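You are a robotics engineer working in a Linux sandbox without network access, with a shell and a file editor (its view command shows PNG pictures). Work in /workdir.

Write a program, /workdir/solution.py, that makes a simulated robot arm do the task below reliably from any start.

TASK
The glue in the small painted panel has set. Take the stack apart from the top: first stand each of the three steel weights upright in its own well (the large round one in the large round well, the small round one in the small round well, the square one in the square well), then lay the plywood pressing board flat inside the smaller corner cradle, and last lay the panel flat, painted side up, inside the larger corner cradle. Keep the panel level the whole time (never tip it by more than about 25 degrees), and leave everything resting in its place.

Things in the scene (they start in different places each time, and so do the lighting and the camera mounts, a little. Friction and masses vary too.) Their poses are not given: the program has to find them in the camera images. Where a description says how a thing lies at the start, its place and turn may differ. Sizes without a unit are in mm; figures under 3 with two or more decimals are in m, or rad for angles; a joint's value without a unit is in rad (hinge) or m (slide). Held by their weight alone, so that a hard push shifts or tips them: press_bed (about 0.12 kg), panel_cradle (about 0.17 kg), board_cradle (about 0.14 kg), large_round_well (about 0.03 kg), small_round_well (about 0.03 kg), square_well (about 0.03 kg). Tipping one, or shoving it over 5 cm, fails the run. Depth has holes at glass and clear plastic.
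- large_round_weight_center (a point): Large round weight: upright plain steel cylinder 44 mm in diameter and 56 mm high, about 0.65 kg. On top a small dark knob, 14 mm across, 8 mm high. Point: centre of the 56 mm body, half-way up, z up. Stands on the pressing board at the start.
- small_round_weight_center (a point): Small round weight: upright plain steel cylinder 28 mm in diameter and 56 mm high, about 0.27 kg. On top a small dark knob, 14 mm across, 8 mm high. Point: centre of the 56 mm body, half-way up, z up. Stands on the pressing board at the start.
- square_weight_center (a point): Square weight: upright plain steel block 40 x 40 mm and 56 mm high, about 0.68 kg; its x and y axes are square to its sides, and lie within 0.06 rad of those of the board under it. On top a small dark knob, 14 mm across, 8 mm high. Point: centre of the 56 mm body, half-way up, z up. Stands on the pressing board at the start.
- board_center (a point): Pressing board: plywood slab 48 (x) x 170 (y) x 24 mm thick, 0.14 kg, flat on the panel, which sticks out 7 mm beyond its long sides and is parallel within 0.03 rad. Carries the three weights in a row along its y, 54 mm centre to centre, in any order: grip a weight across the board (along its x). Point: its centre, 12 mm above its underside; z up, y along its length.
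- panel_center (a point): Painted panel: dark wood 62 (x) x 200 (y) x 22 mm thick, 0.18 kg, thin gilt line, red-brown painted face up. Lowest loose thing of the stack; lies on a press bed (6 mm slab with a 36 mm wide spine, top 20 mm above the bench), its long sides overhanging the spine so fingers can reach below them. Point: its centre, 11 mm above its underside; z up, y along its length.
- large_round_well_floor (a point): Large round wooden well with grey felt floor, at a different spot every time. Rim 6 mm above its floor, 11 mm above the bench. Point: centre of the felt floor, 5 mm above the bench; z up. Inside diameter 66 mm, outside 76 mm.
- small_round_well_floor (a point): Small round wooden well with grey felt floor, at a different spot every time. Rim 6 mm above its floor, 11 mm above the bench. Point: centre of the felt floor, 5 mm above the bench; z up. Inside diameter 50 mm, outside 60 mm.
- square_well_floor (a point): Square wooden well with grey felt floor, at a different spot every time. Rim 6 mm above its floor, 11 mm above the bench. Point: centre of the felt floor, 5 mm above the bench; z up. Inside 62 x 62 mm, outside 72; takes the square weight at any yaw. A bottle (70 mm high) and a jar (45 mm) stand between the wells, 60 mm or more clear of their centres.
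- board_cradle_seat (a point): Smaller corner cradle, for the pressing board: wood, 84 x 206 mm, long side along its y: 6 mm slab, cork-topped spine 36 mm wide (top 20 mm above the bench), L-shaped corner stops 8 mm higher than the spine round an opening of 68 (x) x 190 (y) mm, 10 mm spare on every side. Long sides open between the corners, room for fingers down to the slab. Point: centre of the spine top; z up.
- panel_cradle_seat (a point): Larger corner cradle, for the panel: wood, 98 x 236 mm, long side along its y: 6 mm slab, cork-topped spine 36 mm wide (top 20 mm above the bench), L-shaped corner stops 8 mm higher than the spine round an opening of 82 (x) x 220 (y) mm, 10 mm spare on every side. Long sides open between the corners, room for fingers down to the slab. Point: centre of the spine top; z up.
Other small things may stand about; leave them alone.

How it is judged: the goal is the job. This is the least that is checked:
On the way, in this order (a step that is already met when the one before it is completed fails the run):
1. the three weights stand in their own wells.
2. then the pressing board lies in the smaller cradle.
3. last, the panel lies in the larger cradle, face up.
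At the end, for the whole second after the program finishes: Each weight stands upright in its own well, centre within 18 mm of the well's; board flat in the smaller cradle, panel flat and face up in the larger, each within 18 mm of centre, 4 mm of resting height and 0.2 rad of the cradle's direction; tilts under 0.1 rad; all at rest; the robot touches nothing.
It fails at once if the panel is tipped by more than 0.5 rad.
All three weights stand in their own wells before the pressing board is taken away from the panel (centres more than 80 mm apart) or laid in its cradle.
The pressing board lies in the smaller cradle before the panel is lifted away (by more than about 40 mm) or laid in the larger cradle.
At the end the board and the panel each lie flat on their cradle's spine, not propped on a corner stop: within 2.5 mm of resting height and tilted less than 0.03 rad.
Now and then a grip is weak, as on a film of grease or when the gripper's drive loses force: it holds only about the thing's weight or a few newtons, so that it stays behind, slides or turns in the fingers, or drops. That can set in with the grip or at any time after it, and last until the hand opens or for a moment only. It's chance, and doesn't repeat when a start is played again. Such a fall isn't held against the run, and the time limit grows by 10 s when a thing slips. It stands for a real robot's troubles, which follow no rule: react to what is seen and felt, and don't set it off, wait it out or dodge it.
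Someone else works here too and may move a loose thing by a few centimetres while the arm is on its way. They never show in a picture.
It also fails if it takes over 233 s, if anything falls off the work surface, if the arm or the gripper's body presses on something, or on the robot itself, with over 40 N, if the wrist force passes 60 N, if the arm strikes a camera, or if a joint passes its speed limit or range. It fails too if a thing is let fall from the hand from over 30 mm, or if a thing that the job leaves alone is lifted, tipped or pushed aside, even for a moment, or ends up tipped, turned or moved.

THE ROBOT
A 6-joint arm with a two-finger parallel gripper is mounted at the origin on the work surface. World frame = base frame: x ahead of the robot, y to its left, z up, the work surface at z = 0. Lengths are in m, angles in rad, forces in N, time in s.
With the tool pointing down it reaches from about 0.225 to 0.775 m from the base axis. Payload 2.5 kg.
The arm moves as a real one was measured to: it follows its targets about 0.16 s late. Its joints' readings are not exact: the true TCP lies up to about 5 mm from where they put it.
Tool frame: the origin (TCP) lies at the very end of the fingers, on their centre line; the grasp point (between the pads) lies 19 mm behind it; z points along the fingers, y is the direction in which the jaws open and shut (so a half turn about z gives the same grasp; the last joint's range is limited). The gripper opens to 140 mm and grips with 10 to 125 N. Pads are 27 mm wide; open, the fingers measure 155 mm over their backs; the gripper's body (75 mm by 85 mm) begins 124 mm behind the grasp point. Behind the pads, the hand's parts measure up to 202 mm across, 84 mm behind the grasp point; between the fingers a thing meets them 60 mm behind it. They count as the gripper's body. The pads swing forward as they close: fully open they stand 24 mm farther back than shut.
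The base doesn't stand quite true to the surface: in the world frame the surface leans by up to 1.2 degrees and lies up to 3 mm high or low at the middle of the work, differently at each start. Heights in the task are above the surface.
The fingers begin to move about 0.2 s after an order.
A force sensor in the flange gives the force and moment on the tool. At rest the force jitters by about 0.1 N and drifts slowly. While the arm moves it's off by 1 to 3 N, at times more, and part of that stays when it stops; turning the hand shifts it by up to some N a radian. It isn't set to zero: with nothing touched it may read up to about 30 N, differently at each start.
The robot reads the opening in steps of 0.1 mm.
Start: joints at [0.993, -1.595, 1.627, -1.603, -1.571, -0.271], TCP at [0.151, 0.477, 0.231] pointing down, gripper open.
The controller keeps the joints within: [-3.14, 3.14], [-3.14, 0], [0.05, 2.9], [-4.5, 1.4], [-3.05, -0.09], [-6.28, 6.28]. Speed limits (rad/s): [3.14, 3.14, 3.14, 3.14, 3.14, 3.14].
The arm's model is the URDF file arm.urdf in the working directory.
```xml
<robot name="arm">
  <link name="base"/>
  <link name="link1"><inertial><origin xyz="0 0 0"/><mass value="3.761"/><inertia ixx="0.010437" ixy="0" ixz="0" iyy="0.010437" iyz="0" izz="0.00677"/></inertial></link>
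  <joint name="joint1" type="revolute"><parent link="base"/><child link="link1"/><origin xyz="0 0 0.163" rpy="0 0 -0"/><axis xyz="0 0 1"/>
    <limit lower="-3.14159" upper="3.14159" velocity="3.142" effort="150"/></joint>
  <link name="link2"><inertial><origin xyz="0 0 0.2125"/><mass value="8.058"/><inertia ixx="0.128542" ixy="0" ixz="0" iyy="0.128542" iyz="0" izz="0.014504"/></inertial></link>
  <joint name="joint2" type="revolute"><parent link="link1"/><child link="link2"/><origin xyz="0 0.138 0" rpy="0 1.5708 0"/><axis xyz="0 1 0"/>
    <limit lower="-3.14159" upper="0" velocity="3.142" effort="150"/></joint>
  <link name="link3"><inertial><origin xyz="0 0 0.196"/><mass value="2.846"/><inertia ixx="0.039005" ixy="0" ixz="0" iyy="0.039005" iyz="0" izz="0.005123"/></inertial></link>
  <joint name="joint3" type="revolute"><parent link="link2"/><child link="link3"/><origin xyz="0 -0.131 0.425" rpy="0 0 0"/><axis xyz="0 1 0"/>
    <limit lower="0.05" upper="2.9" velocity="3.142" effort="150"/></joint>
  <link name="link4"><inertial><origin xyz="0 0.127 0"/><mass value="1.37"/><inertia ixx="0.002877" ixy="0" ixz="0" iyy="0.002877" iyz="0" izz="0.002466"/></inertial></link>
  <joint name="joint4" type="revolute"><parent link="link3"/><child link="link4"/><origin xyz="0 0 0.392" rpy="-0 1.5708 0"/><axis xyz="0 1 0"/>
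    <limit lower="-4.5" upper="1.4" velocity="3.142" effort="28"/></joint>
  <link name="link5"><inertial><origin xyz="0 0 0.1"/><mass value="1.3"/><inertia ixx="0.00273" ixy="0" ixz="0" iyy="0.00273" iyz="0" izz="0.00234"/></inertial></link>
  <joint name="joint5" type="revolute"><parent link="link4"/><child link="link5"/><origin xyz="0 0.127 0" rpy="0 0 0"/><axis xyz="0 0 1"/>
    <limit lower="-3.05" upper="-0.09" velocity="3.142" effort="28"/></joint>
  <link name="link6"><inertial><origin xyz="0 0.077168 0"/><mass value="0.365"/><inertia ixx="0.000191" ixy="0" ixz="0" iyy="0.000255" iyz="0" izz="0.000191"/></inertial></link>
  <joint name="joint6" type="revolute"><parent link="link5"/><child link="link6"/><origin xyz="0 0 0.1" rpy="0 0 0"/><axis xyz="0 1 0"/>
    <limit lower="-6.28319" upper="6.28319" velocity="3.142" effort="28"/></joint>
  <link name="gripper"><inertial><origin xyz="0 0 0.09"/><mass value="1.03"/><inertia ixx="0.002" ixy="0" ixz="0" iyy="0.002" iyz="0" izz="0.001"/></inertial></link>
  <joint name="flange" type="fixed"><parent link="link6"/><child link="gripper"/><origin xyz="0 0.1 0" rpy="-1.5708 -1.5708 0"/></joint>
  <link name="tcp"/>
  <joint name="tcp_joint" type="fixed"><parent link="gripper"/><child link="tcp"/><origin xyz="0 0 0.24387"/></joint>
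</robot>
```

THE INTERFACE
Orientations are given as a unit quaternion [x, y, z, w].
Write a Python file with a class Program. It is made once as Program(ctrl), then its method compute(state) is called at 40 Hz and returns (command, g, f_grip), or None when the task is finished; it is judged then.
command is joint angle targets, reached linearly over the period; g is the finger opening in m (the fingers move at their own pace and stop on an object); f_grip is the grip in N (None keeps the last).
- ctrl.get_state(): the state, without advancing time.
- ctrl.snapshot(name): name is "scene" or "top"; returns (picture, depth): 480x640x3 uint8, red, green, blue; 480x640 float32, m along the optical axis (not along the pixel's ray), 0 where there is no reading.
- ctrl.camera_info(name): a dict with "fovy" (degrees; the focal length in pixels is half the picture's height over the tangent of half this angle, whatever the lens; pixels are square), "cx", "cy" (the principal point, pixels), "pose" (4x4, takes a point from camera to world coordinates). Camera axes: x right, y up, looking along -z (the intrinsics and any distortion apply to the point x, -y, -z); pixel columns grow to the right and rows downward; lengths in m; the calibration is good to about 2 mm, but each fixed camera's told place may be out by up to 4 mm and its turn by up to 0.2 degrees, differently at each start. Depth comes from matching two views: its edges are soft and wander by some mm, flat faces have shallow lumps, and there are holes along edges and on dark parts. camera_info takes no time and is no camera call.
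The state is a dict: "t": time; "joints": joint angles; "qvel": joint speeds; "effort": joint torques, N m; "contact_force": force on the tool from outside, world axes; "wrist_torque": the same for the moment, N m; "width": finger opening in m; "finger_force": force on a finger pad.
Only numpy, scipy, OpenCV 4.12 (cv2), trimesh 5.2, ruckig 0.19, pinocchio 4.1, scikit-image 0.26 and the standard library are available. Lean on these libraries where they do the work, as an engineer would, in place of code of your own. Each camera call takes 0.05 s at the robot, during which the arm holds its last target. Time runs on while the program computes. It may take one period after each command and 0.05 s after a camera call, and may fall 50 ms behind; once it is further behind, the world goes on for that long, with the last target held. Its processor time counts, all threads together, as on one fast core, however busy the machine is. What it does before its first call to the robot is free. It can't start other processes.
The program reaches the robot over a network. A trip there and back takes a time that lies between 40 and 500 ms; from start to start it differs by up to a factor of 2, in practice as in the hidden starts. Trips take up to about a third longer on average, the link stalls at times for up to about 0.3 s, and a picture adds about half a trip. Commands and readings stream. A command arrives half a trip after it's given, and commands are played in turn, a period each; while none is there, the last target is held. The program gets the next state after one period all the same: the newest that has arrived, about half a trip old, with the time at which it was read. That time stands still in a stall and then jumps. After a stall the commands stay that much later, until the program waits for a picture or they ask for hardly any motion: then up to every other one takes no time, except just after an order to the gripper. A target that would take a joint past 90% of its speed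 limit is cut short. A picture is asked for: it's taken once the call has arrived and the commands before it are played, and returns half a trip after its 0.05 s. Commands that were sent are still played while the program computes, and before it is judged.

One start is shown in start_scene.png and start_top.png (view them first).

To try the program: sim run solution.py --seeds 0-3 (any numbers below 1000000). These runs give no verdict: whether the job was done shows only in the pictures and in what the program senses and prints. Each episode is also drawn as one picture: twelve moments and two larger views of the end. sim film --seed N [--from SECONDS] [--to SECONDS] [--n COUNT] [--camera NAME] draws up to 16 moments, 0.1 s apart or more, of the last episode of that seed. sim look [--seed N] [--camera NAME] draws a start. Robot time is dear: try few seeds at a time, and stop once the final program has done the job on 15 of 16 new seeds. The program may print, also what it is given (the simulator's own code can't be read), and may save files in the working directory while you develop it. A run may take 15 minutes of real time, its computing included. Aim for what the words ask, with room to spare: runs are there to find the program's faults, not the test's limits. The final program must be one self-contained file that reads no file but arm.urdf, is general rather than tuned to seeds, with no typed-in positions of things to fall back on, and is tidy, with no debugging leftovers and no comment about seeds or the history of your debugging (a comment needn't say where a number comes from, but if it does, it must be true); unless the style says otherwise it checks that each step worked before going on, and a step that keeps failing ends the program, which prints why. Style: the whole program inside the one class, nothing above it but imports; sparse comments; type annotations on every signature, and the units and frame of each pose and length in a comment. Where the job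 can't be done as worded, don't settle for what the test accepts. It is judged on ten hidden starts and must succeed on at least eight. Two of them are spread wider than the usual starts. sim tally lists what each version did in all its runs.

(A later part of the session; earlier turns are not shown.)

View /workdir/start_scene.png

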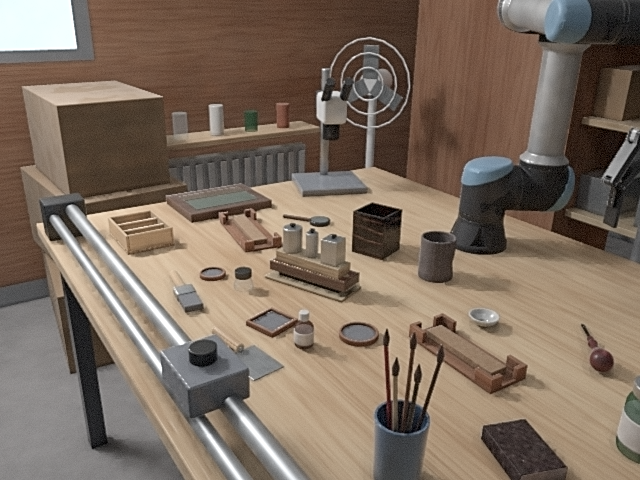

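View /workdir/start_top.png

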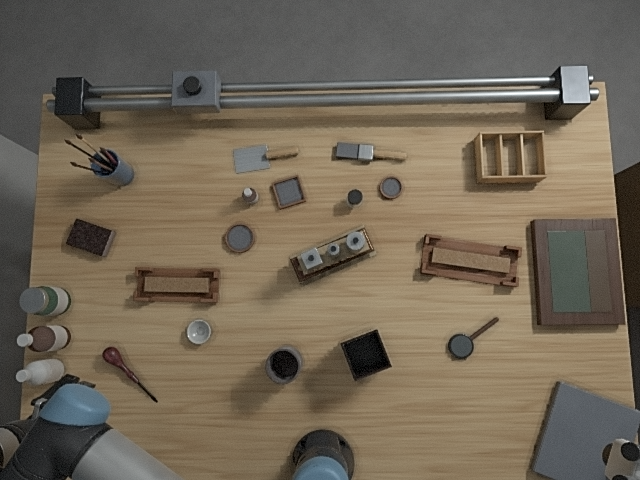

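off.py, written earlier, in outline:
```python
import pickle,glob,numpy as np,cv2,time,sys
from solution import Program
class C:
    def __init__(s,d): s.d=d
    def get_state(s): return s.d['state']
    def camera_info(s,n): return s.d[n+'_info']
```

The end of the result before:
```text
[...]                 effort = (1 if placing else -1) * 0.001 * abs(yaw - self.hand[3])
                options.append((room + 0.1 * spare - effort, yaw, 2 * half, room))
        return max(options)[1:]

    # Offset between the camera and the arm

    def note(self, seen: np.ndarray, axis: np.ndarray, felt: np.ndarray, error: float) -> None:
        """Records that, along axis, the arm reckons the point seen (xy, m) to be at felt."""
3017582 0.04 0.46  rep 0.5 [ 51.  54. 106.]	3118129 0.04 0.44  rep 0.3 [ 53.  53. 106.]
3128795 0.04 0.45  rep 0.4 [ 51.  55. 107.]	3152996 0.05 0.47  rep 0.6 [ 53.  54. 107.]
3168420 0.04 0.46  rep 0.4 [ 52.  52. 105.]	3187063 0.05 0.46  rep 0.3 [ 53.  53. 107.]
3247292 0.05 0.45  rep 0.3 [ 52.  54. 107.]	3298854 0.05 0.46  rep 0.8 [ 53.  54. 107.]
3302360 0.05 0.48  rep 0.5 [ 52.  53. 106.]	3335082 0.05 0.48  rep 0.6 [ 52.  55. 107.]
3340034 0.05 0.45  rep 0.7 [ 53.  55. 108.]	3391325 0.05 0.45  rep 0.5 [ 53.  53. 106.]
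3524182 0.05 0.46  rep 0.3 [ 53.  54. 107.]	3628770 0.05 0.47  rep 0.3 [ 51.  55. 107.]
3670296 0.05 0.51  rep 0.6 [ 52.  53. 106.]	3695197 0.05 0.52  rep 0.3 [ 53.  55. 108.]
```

```bash
cd /workdir; sim run solution.py --seeds 100-107
```

```text
seed 100: ran (109.77 s, 1.94 s of it while the program computed)
  peaks (forces smoothed over 0.04 s; joint_speed as a share of its limit): {'wrist_N': 23.04, 'joint_speed': 0.6}
  printed:
    Done: the weights, the board and the panel are in their places.
seed 101: ran (140.74 s, 2.01 s of it while the program computed)
  peaks (forces smoothed over 0.04 s; joint_speed as a share of its limit): {'wrist_N': 25.04, 'joint_speed': 0.52}
  printed:
    small weight: 9 mm off its place
    Done: the weights, the board and the panel are in their places.
seed 102: ran (141.59 s, 2.06 s of it while the program computed)
  peaks (forces smoothed over 0.04 s; joint_speed as a share of its limit): {'wrist_N': 20.36, 'joint_speed': 0.37}; upsets: ['large_round_well was moved 26 mm at 23.0 s']
  printed:
    square weight: slipped out of the hand
    large weight: weak grip
    Done: the weights, the board and the panel are in their places.
seed 103: ran (127.22 s, 1.97 s of it while the program computed)
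  peaks (forces smoothed over 0.04 s; joint_speed as a share of its limit): {'wrist_N': 20.43, 'joint_speed': 0.32}; upsets: ['large_round_well was moved 18 mm at 37.5 s']
  printed:
    Done: the weights, the board and the panel are in their places.
seed 104: ran (123.23 s, 2.1 s of it while the program computed)
  peaks (forces smoothed over 0.04 s; joint_speed as a share of its limit): {'wrist_N': 27.28, 'joint_speed': 0.34}
  printed:
    board: slipped out of the hand
    Done: the weights, the board and the panel are in their places.
seed 105: ran (144.93 s, 2.08 s of it while the program computed)
  peaks (forces smoothed over 0.04 s; joint_speed as a share of its limit): {'wrist_N': 26.09, 'joint_speed': 0.36}; upsets: ['large_round_well was moved 29 mm at 47.2 s']
  printed:
    square weight: slipped out of the hand
    Done: the weights, the board and the panel are in their places.
seed 106: ran (108.61 s, 2.04 s of it while the program computed)
  peaks (forces smoothed over 0.04 s; joint_speed as a share of its limit): {'wrist_N': 22.45, 'joint_speed': 0.33}
  printed:
    Done: the weights, the board and the panel are in their places.
seed 107: ran (114.58 s, 1.87 s of it while the program computed)
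  peaks (forces smoothed over 0.04 s; joint_speed as a share of its limit): {'wrist_N': 22.75, 'joint_speed': 0.3}
  printed:
    Done: the weights, the board and the panel are in their places.
seed 100 drawn, picture: /workdir/pics/film_52_100.png
seed 101 drawn, picture: /workdir/pics/film_52_101.png
seed 102 drawn, picture: /workdir/pics/film_52_102.png
seed 103 drawn, picture: /workdir/pics/film_52_103.png
seed 104 drawn, picture: /workdir/pics/film_52_104.png
seed 105 drawn, picture: /workdir/pics/film_52_105.png
seed 106 drawn, picture: /workdir/pics/film_52_106.png
seed 107 drawn, picture: /workdir/pics/film_52_107.png
8 run
```

```bash
cd /workdir; cat > ends.py <<'E'
import cv2,sys,glob,numpy as np
ims=[]
for s in range(int(sys.argv[1]),int(sys.argv[2])+1):
    im=cv2.imread(sorted(glob.glob(f'pics/film_*_{s}.png'))[-1]);a=np.hstack([im[790:1030,90:510],im[830:1070,740:1160]]);a=cv2.resize(a,None,fx=1.25,fy=1.25,interpolation=cv2.INTER_CUBIC);cv2.putText(a,str(s),(5,25),0,1,(0,0,255),2);ims.append(a)
cv2.imwrite('m.png',np.vstack([np.hstack(ims[i:i+2]) for i in range(0,len(ims),2)]))
E
python ends.py 100 107; sim film --seed 101 --from 55 --to 85 --n 12 --camera scene
```

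View /workdir/m.png

```text
picture: /workdir/pics/part_0_101.png
```

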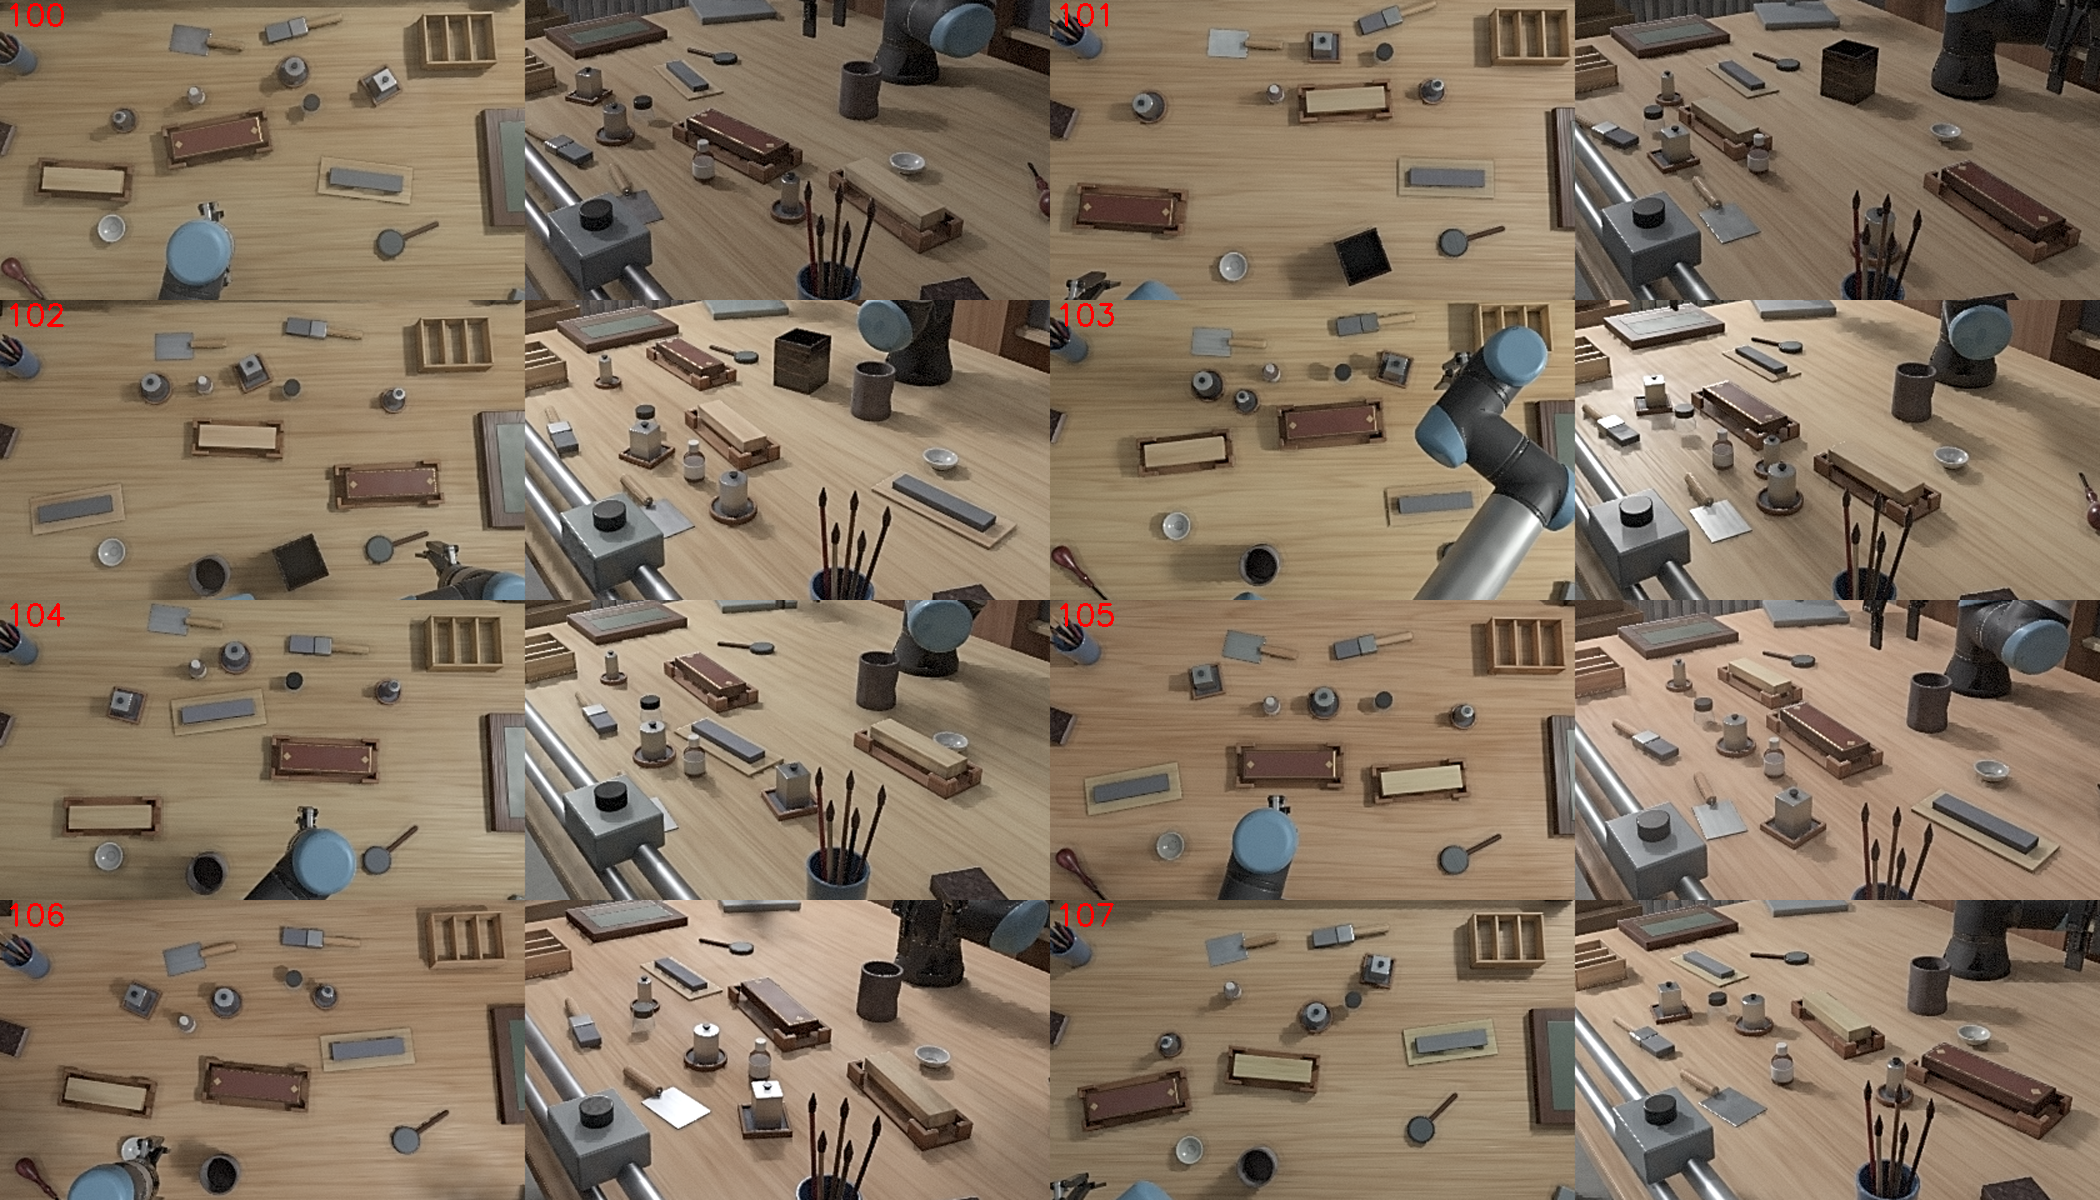

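View /workdir/pics/part_0_101.png

```bash
cd /workdir; md5sum solution.py; sim run solution.py --seeds 108-115 && python ends.py 108 115
```

View /workdir/m.png

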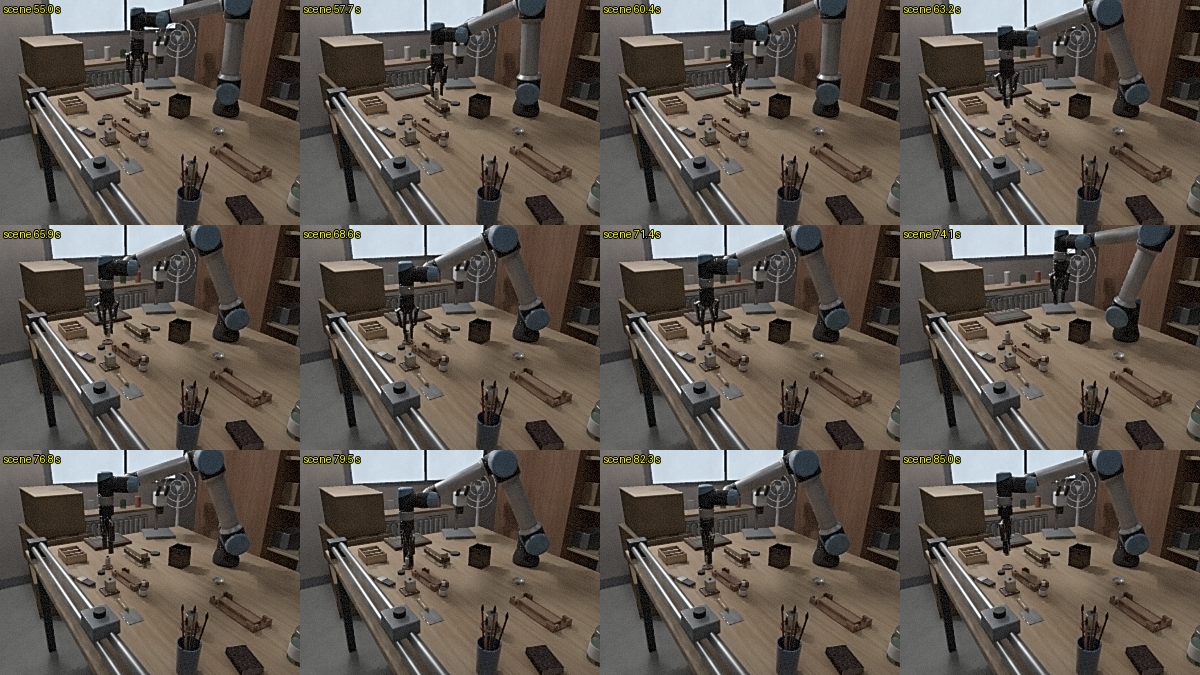

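```text
10ff34949234225b0000f524b3abda7f  solution.py
seed 108: ran (114.02 s, 1.98 s of it while the program computed)
  peaks (forces smoothed over 0.04 s; joint_speed as a share of its limit): {'wrist_N': 25.96, 'joint_speed': 0.43}; upsets: ['large_round_well was moved 27 mm at 2.9 s']
  printed:
    Done: the weights, the board and the panel are in their places.
seed 109: ran (109.11 s, 1.93 s of it while the program computed)
  peaks (forces smoothed over 0.04 s; joint_speed as a share of its limit): {'wrist_N': 22.99, 'joint_speed': 0.28}
  printed:
    Done: the weights, the board and the panel are in their places.
seed 110: ran (116.94 s, 1.91 s of it while the program computed)
  peaks (forces smoothed over 0.04 s; joint_speed as a share of its limit): {'wrist_N': 26.05, 'joint_speed': 0.35}
  printed:
    Done: the weights, the board and the panel are in their places.
seed 111: ran (134.22 s, 2.07 s of it while the program computed)
  peaks (forces smoothed over 0.04 s; joint_speed as a share of its limit): {'wrist_N': 23.78, 'joint_speed': 0.28}
  printed:
    large weight: weak grip
    Done: the weights, the board and the panel are in their places.
seed 112: ran (133.89 s, 2.24 s of it while the program computed)
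  peaks (forces smoothed over 0.04 s; joint_speed as a share of its limit): {'wrist_N': 25.45, 'joint_speed': 0.48}
  printed:
    large weight: 8 mm off its place
    panel: weak grip
    Done: the weights, the board and the panel are in their places.
seed 113: ran (123.24 s, 1.97 s of it while the program computed)
  peaks (forces smoothed over 0.04 s; joint_speed as a share of its limit): {'wrist_N': 22.29, 'joint_speed': 0.34}
  printed:
    large weight: weak grip
    Done: the weights, the board and the panel are in their places.
seed 114: ran (101.81 s, 1.96 s of it while the program computed)
  peaks (forces smoothed over 0.04 s; joint_speed as a share of its limit): {'wrist_N': 22.91, 'joint_speed': 0.44}
  printed:
    Done: the weights, the board and the panel are in their places.
seed 115: ran (140.21 s, 2.43 s of it while the program computed)
  peaks (forces smoothed over 0.04 s; joint_speed as a share of its limit): {'wrist_N': 22.62, 'joint_speed': 0.3}
  printed:
    board: slipped out of the hand
    panel: 8 mm off its place
    Done: the weights, the board and the panel are in their places.
seed 108 drawn, picture: /workdir/pics/film_60_108.png
seed 109 drawn, picture: /workdir/pics/film_60_109.png
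seed 110 drawn, picture: /workdir/pics/film_60_110.png
seed 111 drawn, picture: /workdir/pics/film_60_111.png
seed 112 drawn, picture: /workdir/pics/film_60_112.png
seed 113 drawn, picture: /workdir/pics/film_60_113.png
seed 114 drawn, picture: /workdir/pics/film_60_114.png
seed 115 drawn, picture: /workdir/pics/film_60_115.png
8 run
```

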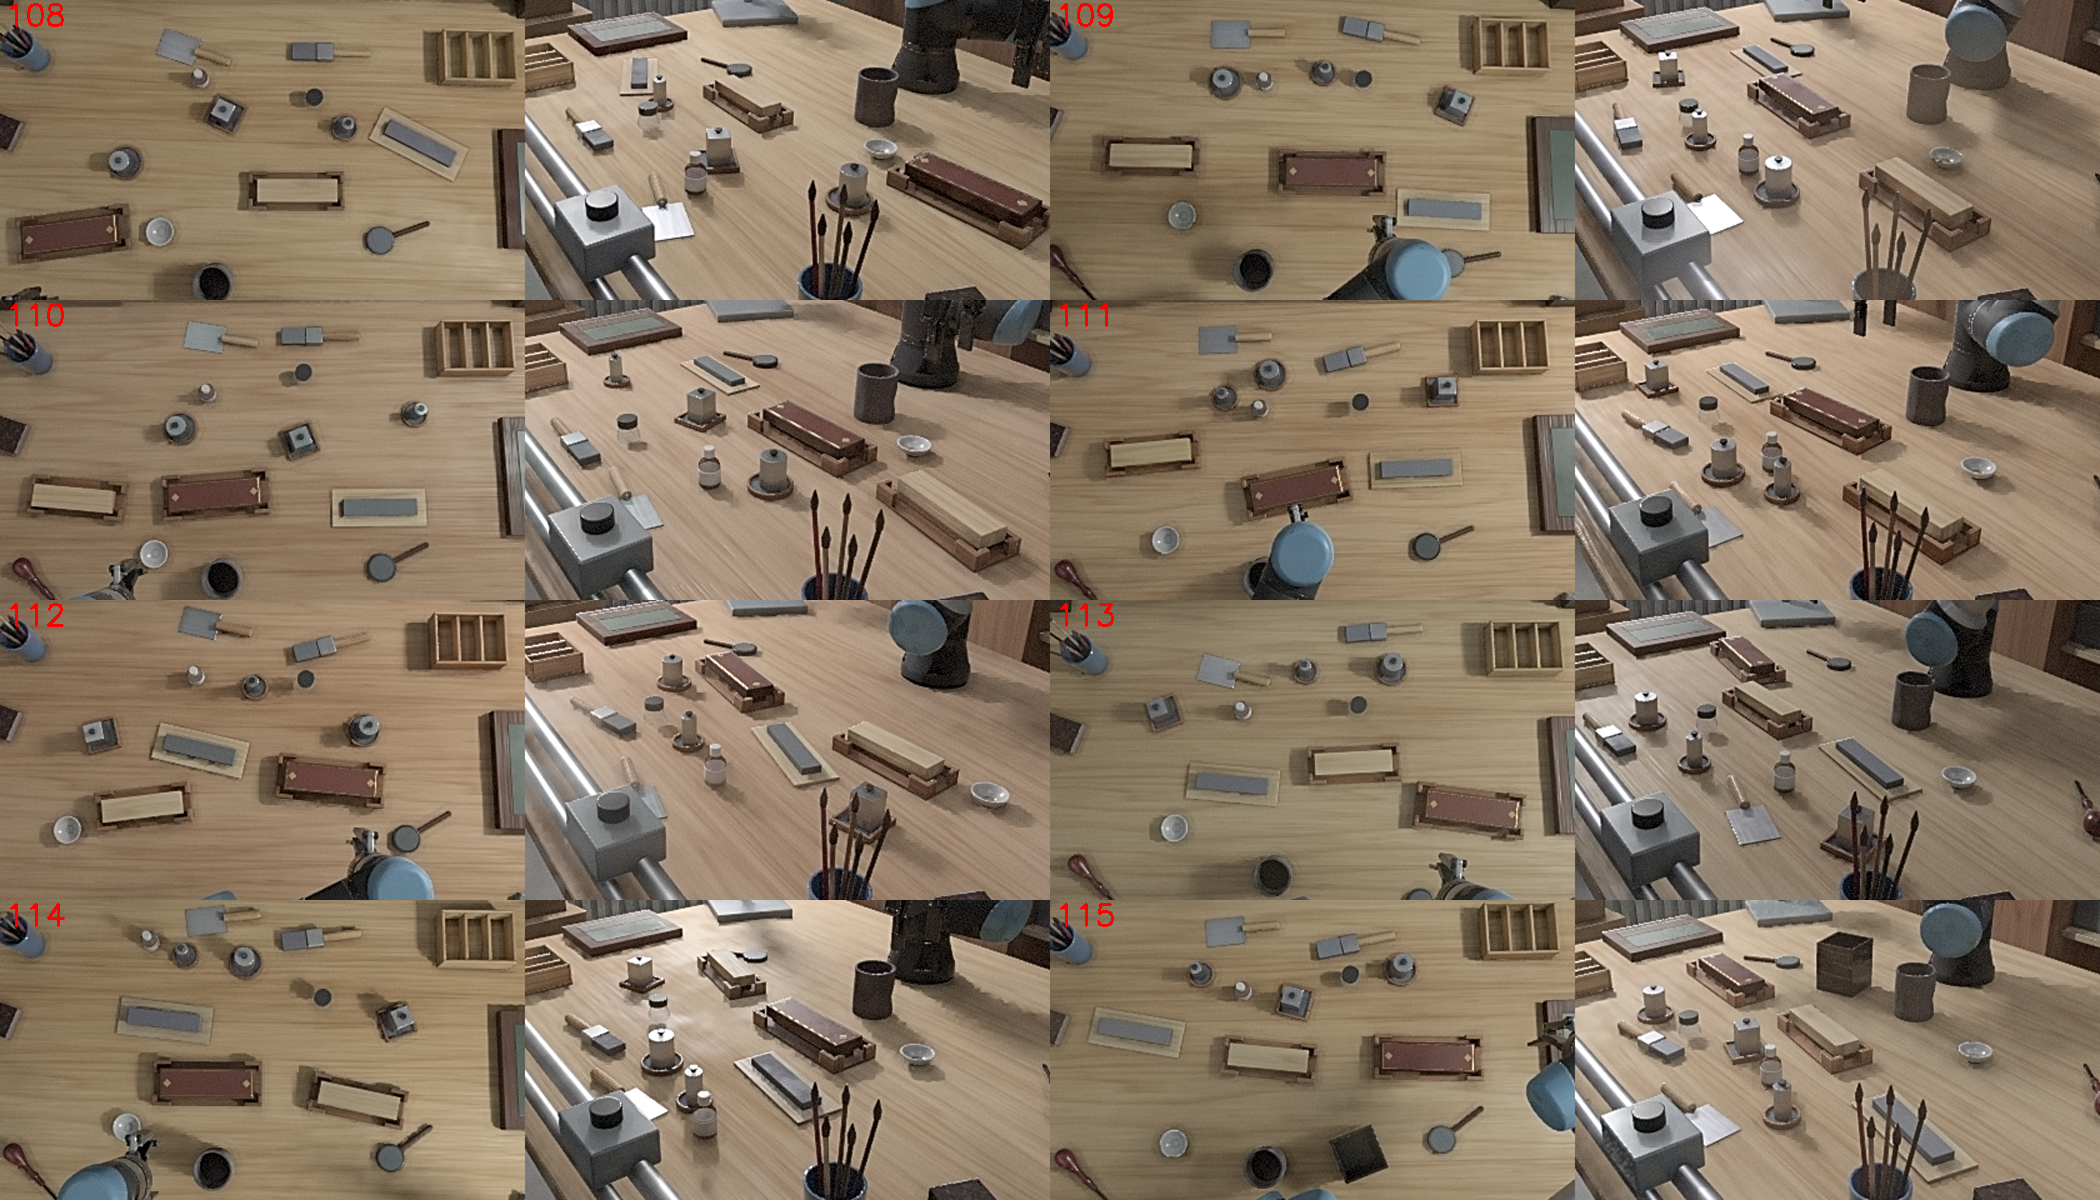

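```bash
cd /workdir; sim tally; md5sum solution.py; grep -n -i -E "seed|trace|debug|pickle|open\(" solution.py; sed -n 1,13p solution.py
cat > v14.py <<'E'
from off import *
out=[]
for f in glob.glob('data/r_*.pkl'):
    d=pickle.load(open(f,'rb'));p=Program(C(d));first=True
    for e in d['ev']:
        if e[0]=='look':
            p.joints=e[4];p.poses={k:v.copy() for k,v in e[5].items()};p.digest(e[2],e[3],first);first=False
        if e[0]=='found' and 'well' in e[2] and e[2] in p.poses and p.covered(e[2],p.poses[e[2]]):
            o=p.poses[e[2]];fit,q=p.best(e[2],[o,*p.candidates(e[2],o[2],o[:2],.08)]);out.append((round(float(np.linalg.norm(q[:2]-o[:2])*1e3),1),round(float(fit),2),f[7:14],e[2],round(e[1])))
print(len(out),'median',np.median([o[0] for o in out]));print(*sorted(out)[-8:],sep='\n')
E
python v14.py
```

```text
versions 1-2: 16 runs
version 3, probe.py: 1 runs, on seeds 0; peak wrist force 53 N, highest fall 0 mm, largest shift of a thing to be left alone 0 mm
version 4, dev.py: 1 runs, on seeds 0; peak wrist force 0 N, highest fall 0 mm, largest shift of a thing to be left alone 0 mm
version 5, dev.py: 1 runs, on seeds 0; peak wrist force 26 N, highest fall 2 mm, largest shift of a thing to be left alone 0 mm
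version 6, dev.py: 4 runs, on seeds 1-4; peak wrist force 24 N, highest fall 1 mm, largest shift of a thing to be left alone 0 mm
version 7, dev.py: 2 runs, on seeds 5-6; peak wrist force 44 N, highest fall 0 mm, largest shift of a thing to be left alone 0 mm
version 8, dev.py: 2 runs, on seeds 7-8; peak wrist force 49 N, highest fall 0 mm, largest shift of a thing to be left alone 0 mm
version 9, dev.py: 2 runs, on seeds 9-10; peak wrist force 34 N, highest fall 0 mm, largest shift of a thing to be left alone 0 mm
version 10, dev.py: 8 runs, on seeds 6-13; peak wrist force 28 N, highest fall 0 mm, largest shift of a thing to be left alone 0 mm
version 11, dev.py: 4 runs, on seeds 7,9-11; peak wrist force 24 N, highest fall 9 mm, largest shift of a thing to be left alone 17 mm
version 12, dev.py: 2 runs, on seeds 7,10; peak wrist force 36 N, highest fall 0 mm, largest shift of a thing to be left alone 0 mm
version 13, dev.py: 1 runs, on seeds 10; peak wrist force 25 N, highest fall 0 mm, largest shift of a thing to be left alone 0 mm
version 14, solution.py as it stands: 16 runs, on seeds 100-115; peak wrist force 27 N, highest fall 1 mm, largest shift of a thing to be left alone 0 mm
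10ff34949234225b0000f524b3abda7f  solution.py
346:        def is_open() -> bool:
from collections.abc import Callable, Generator, Iterable, Sequence
from typing import Any

import cv2
import numpy as np
import pinocchio as pin
from scipy import ndimage, signal
from skimage.feature import peak_local_max
from skimage.graph import route_through_array


class Program:
    """Takes the glue-up stack apart: weights, then pressing board, then panel.
66 median 2.0
(2.8, 0.72, '3118129', 'large well', 228)
(2.9, 0.43, '3391325', 'square well', 207)
(4.1, 0.55, '3118129', 'small well', 228)
(4.2, 0.61, '3118129', 'small well', 161)
(4.2, 0.61, '3118129', 'small well', 161)
(4.6, 0.59, '3670296', 'large well', 202)
(4.9, 0.57, '3670296', 'large well', 116)
(12.8, 0.32, '3298854', 'small well', 100)
```

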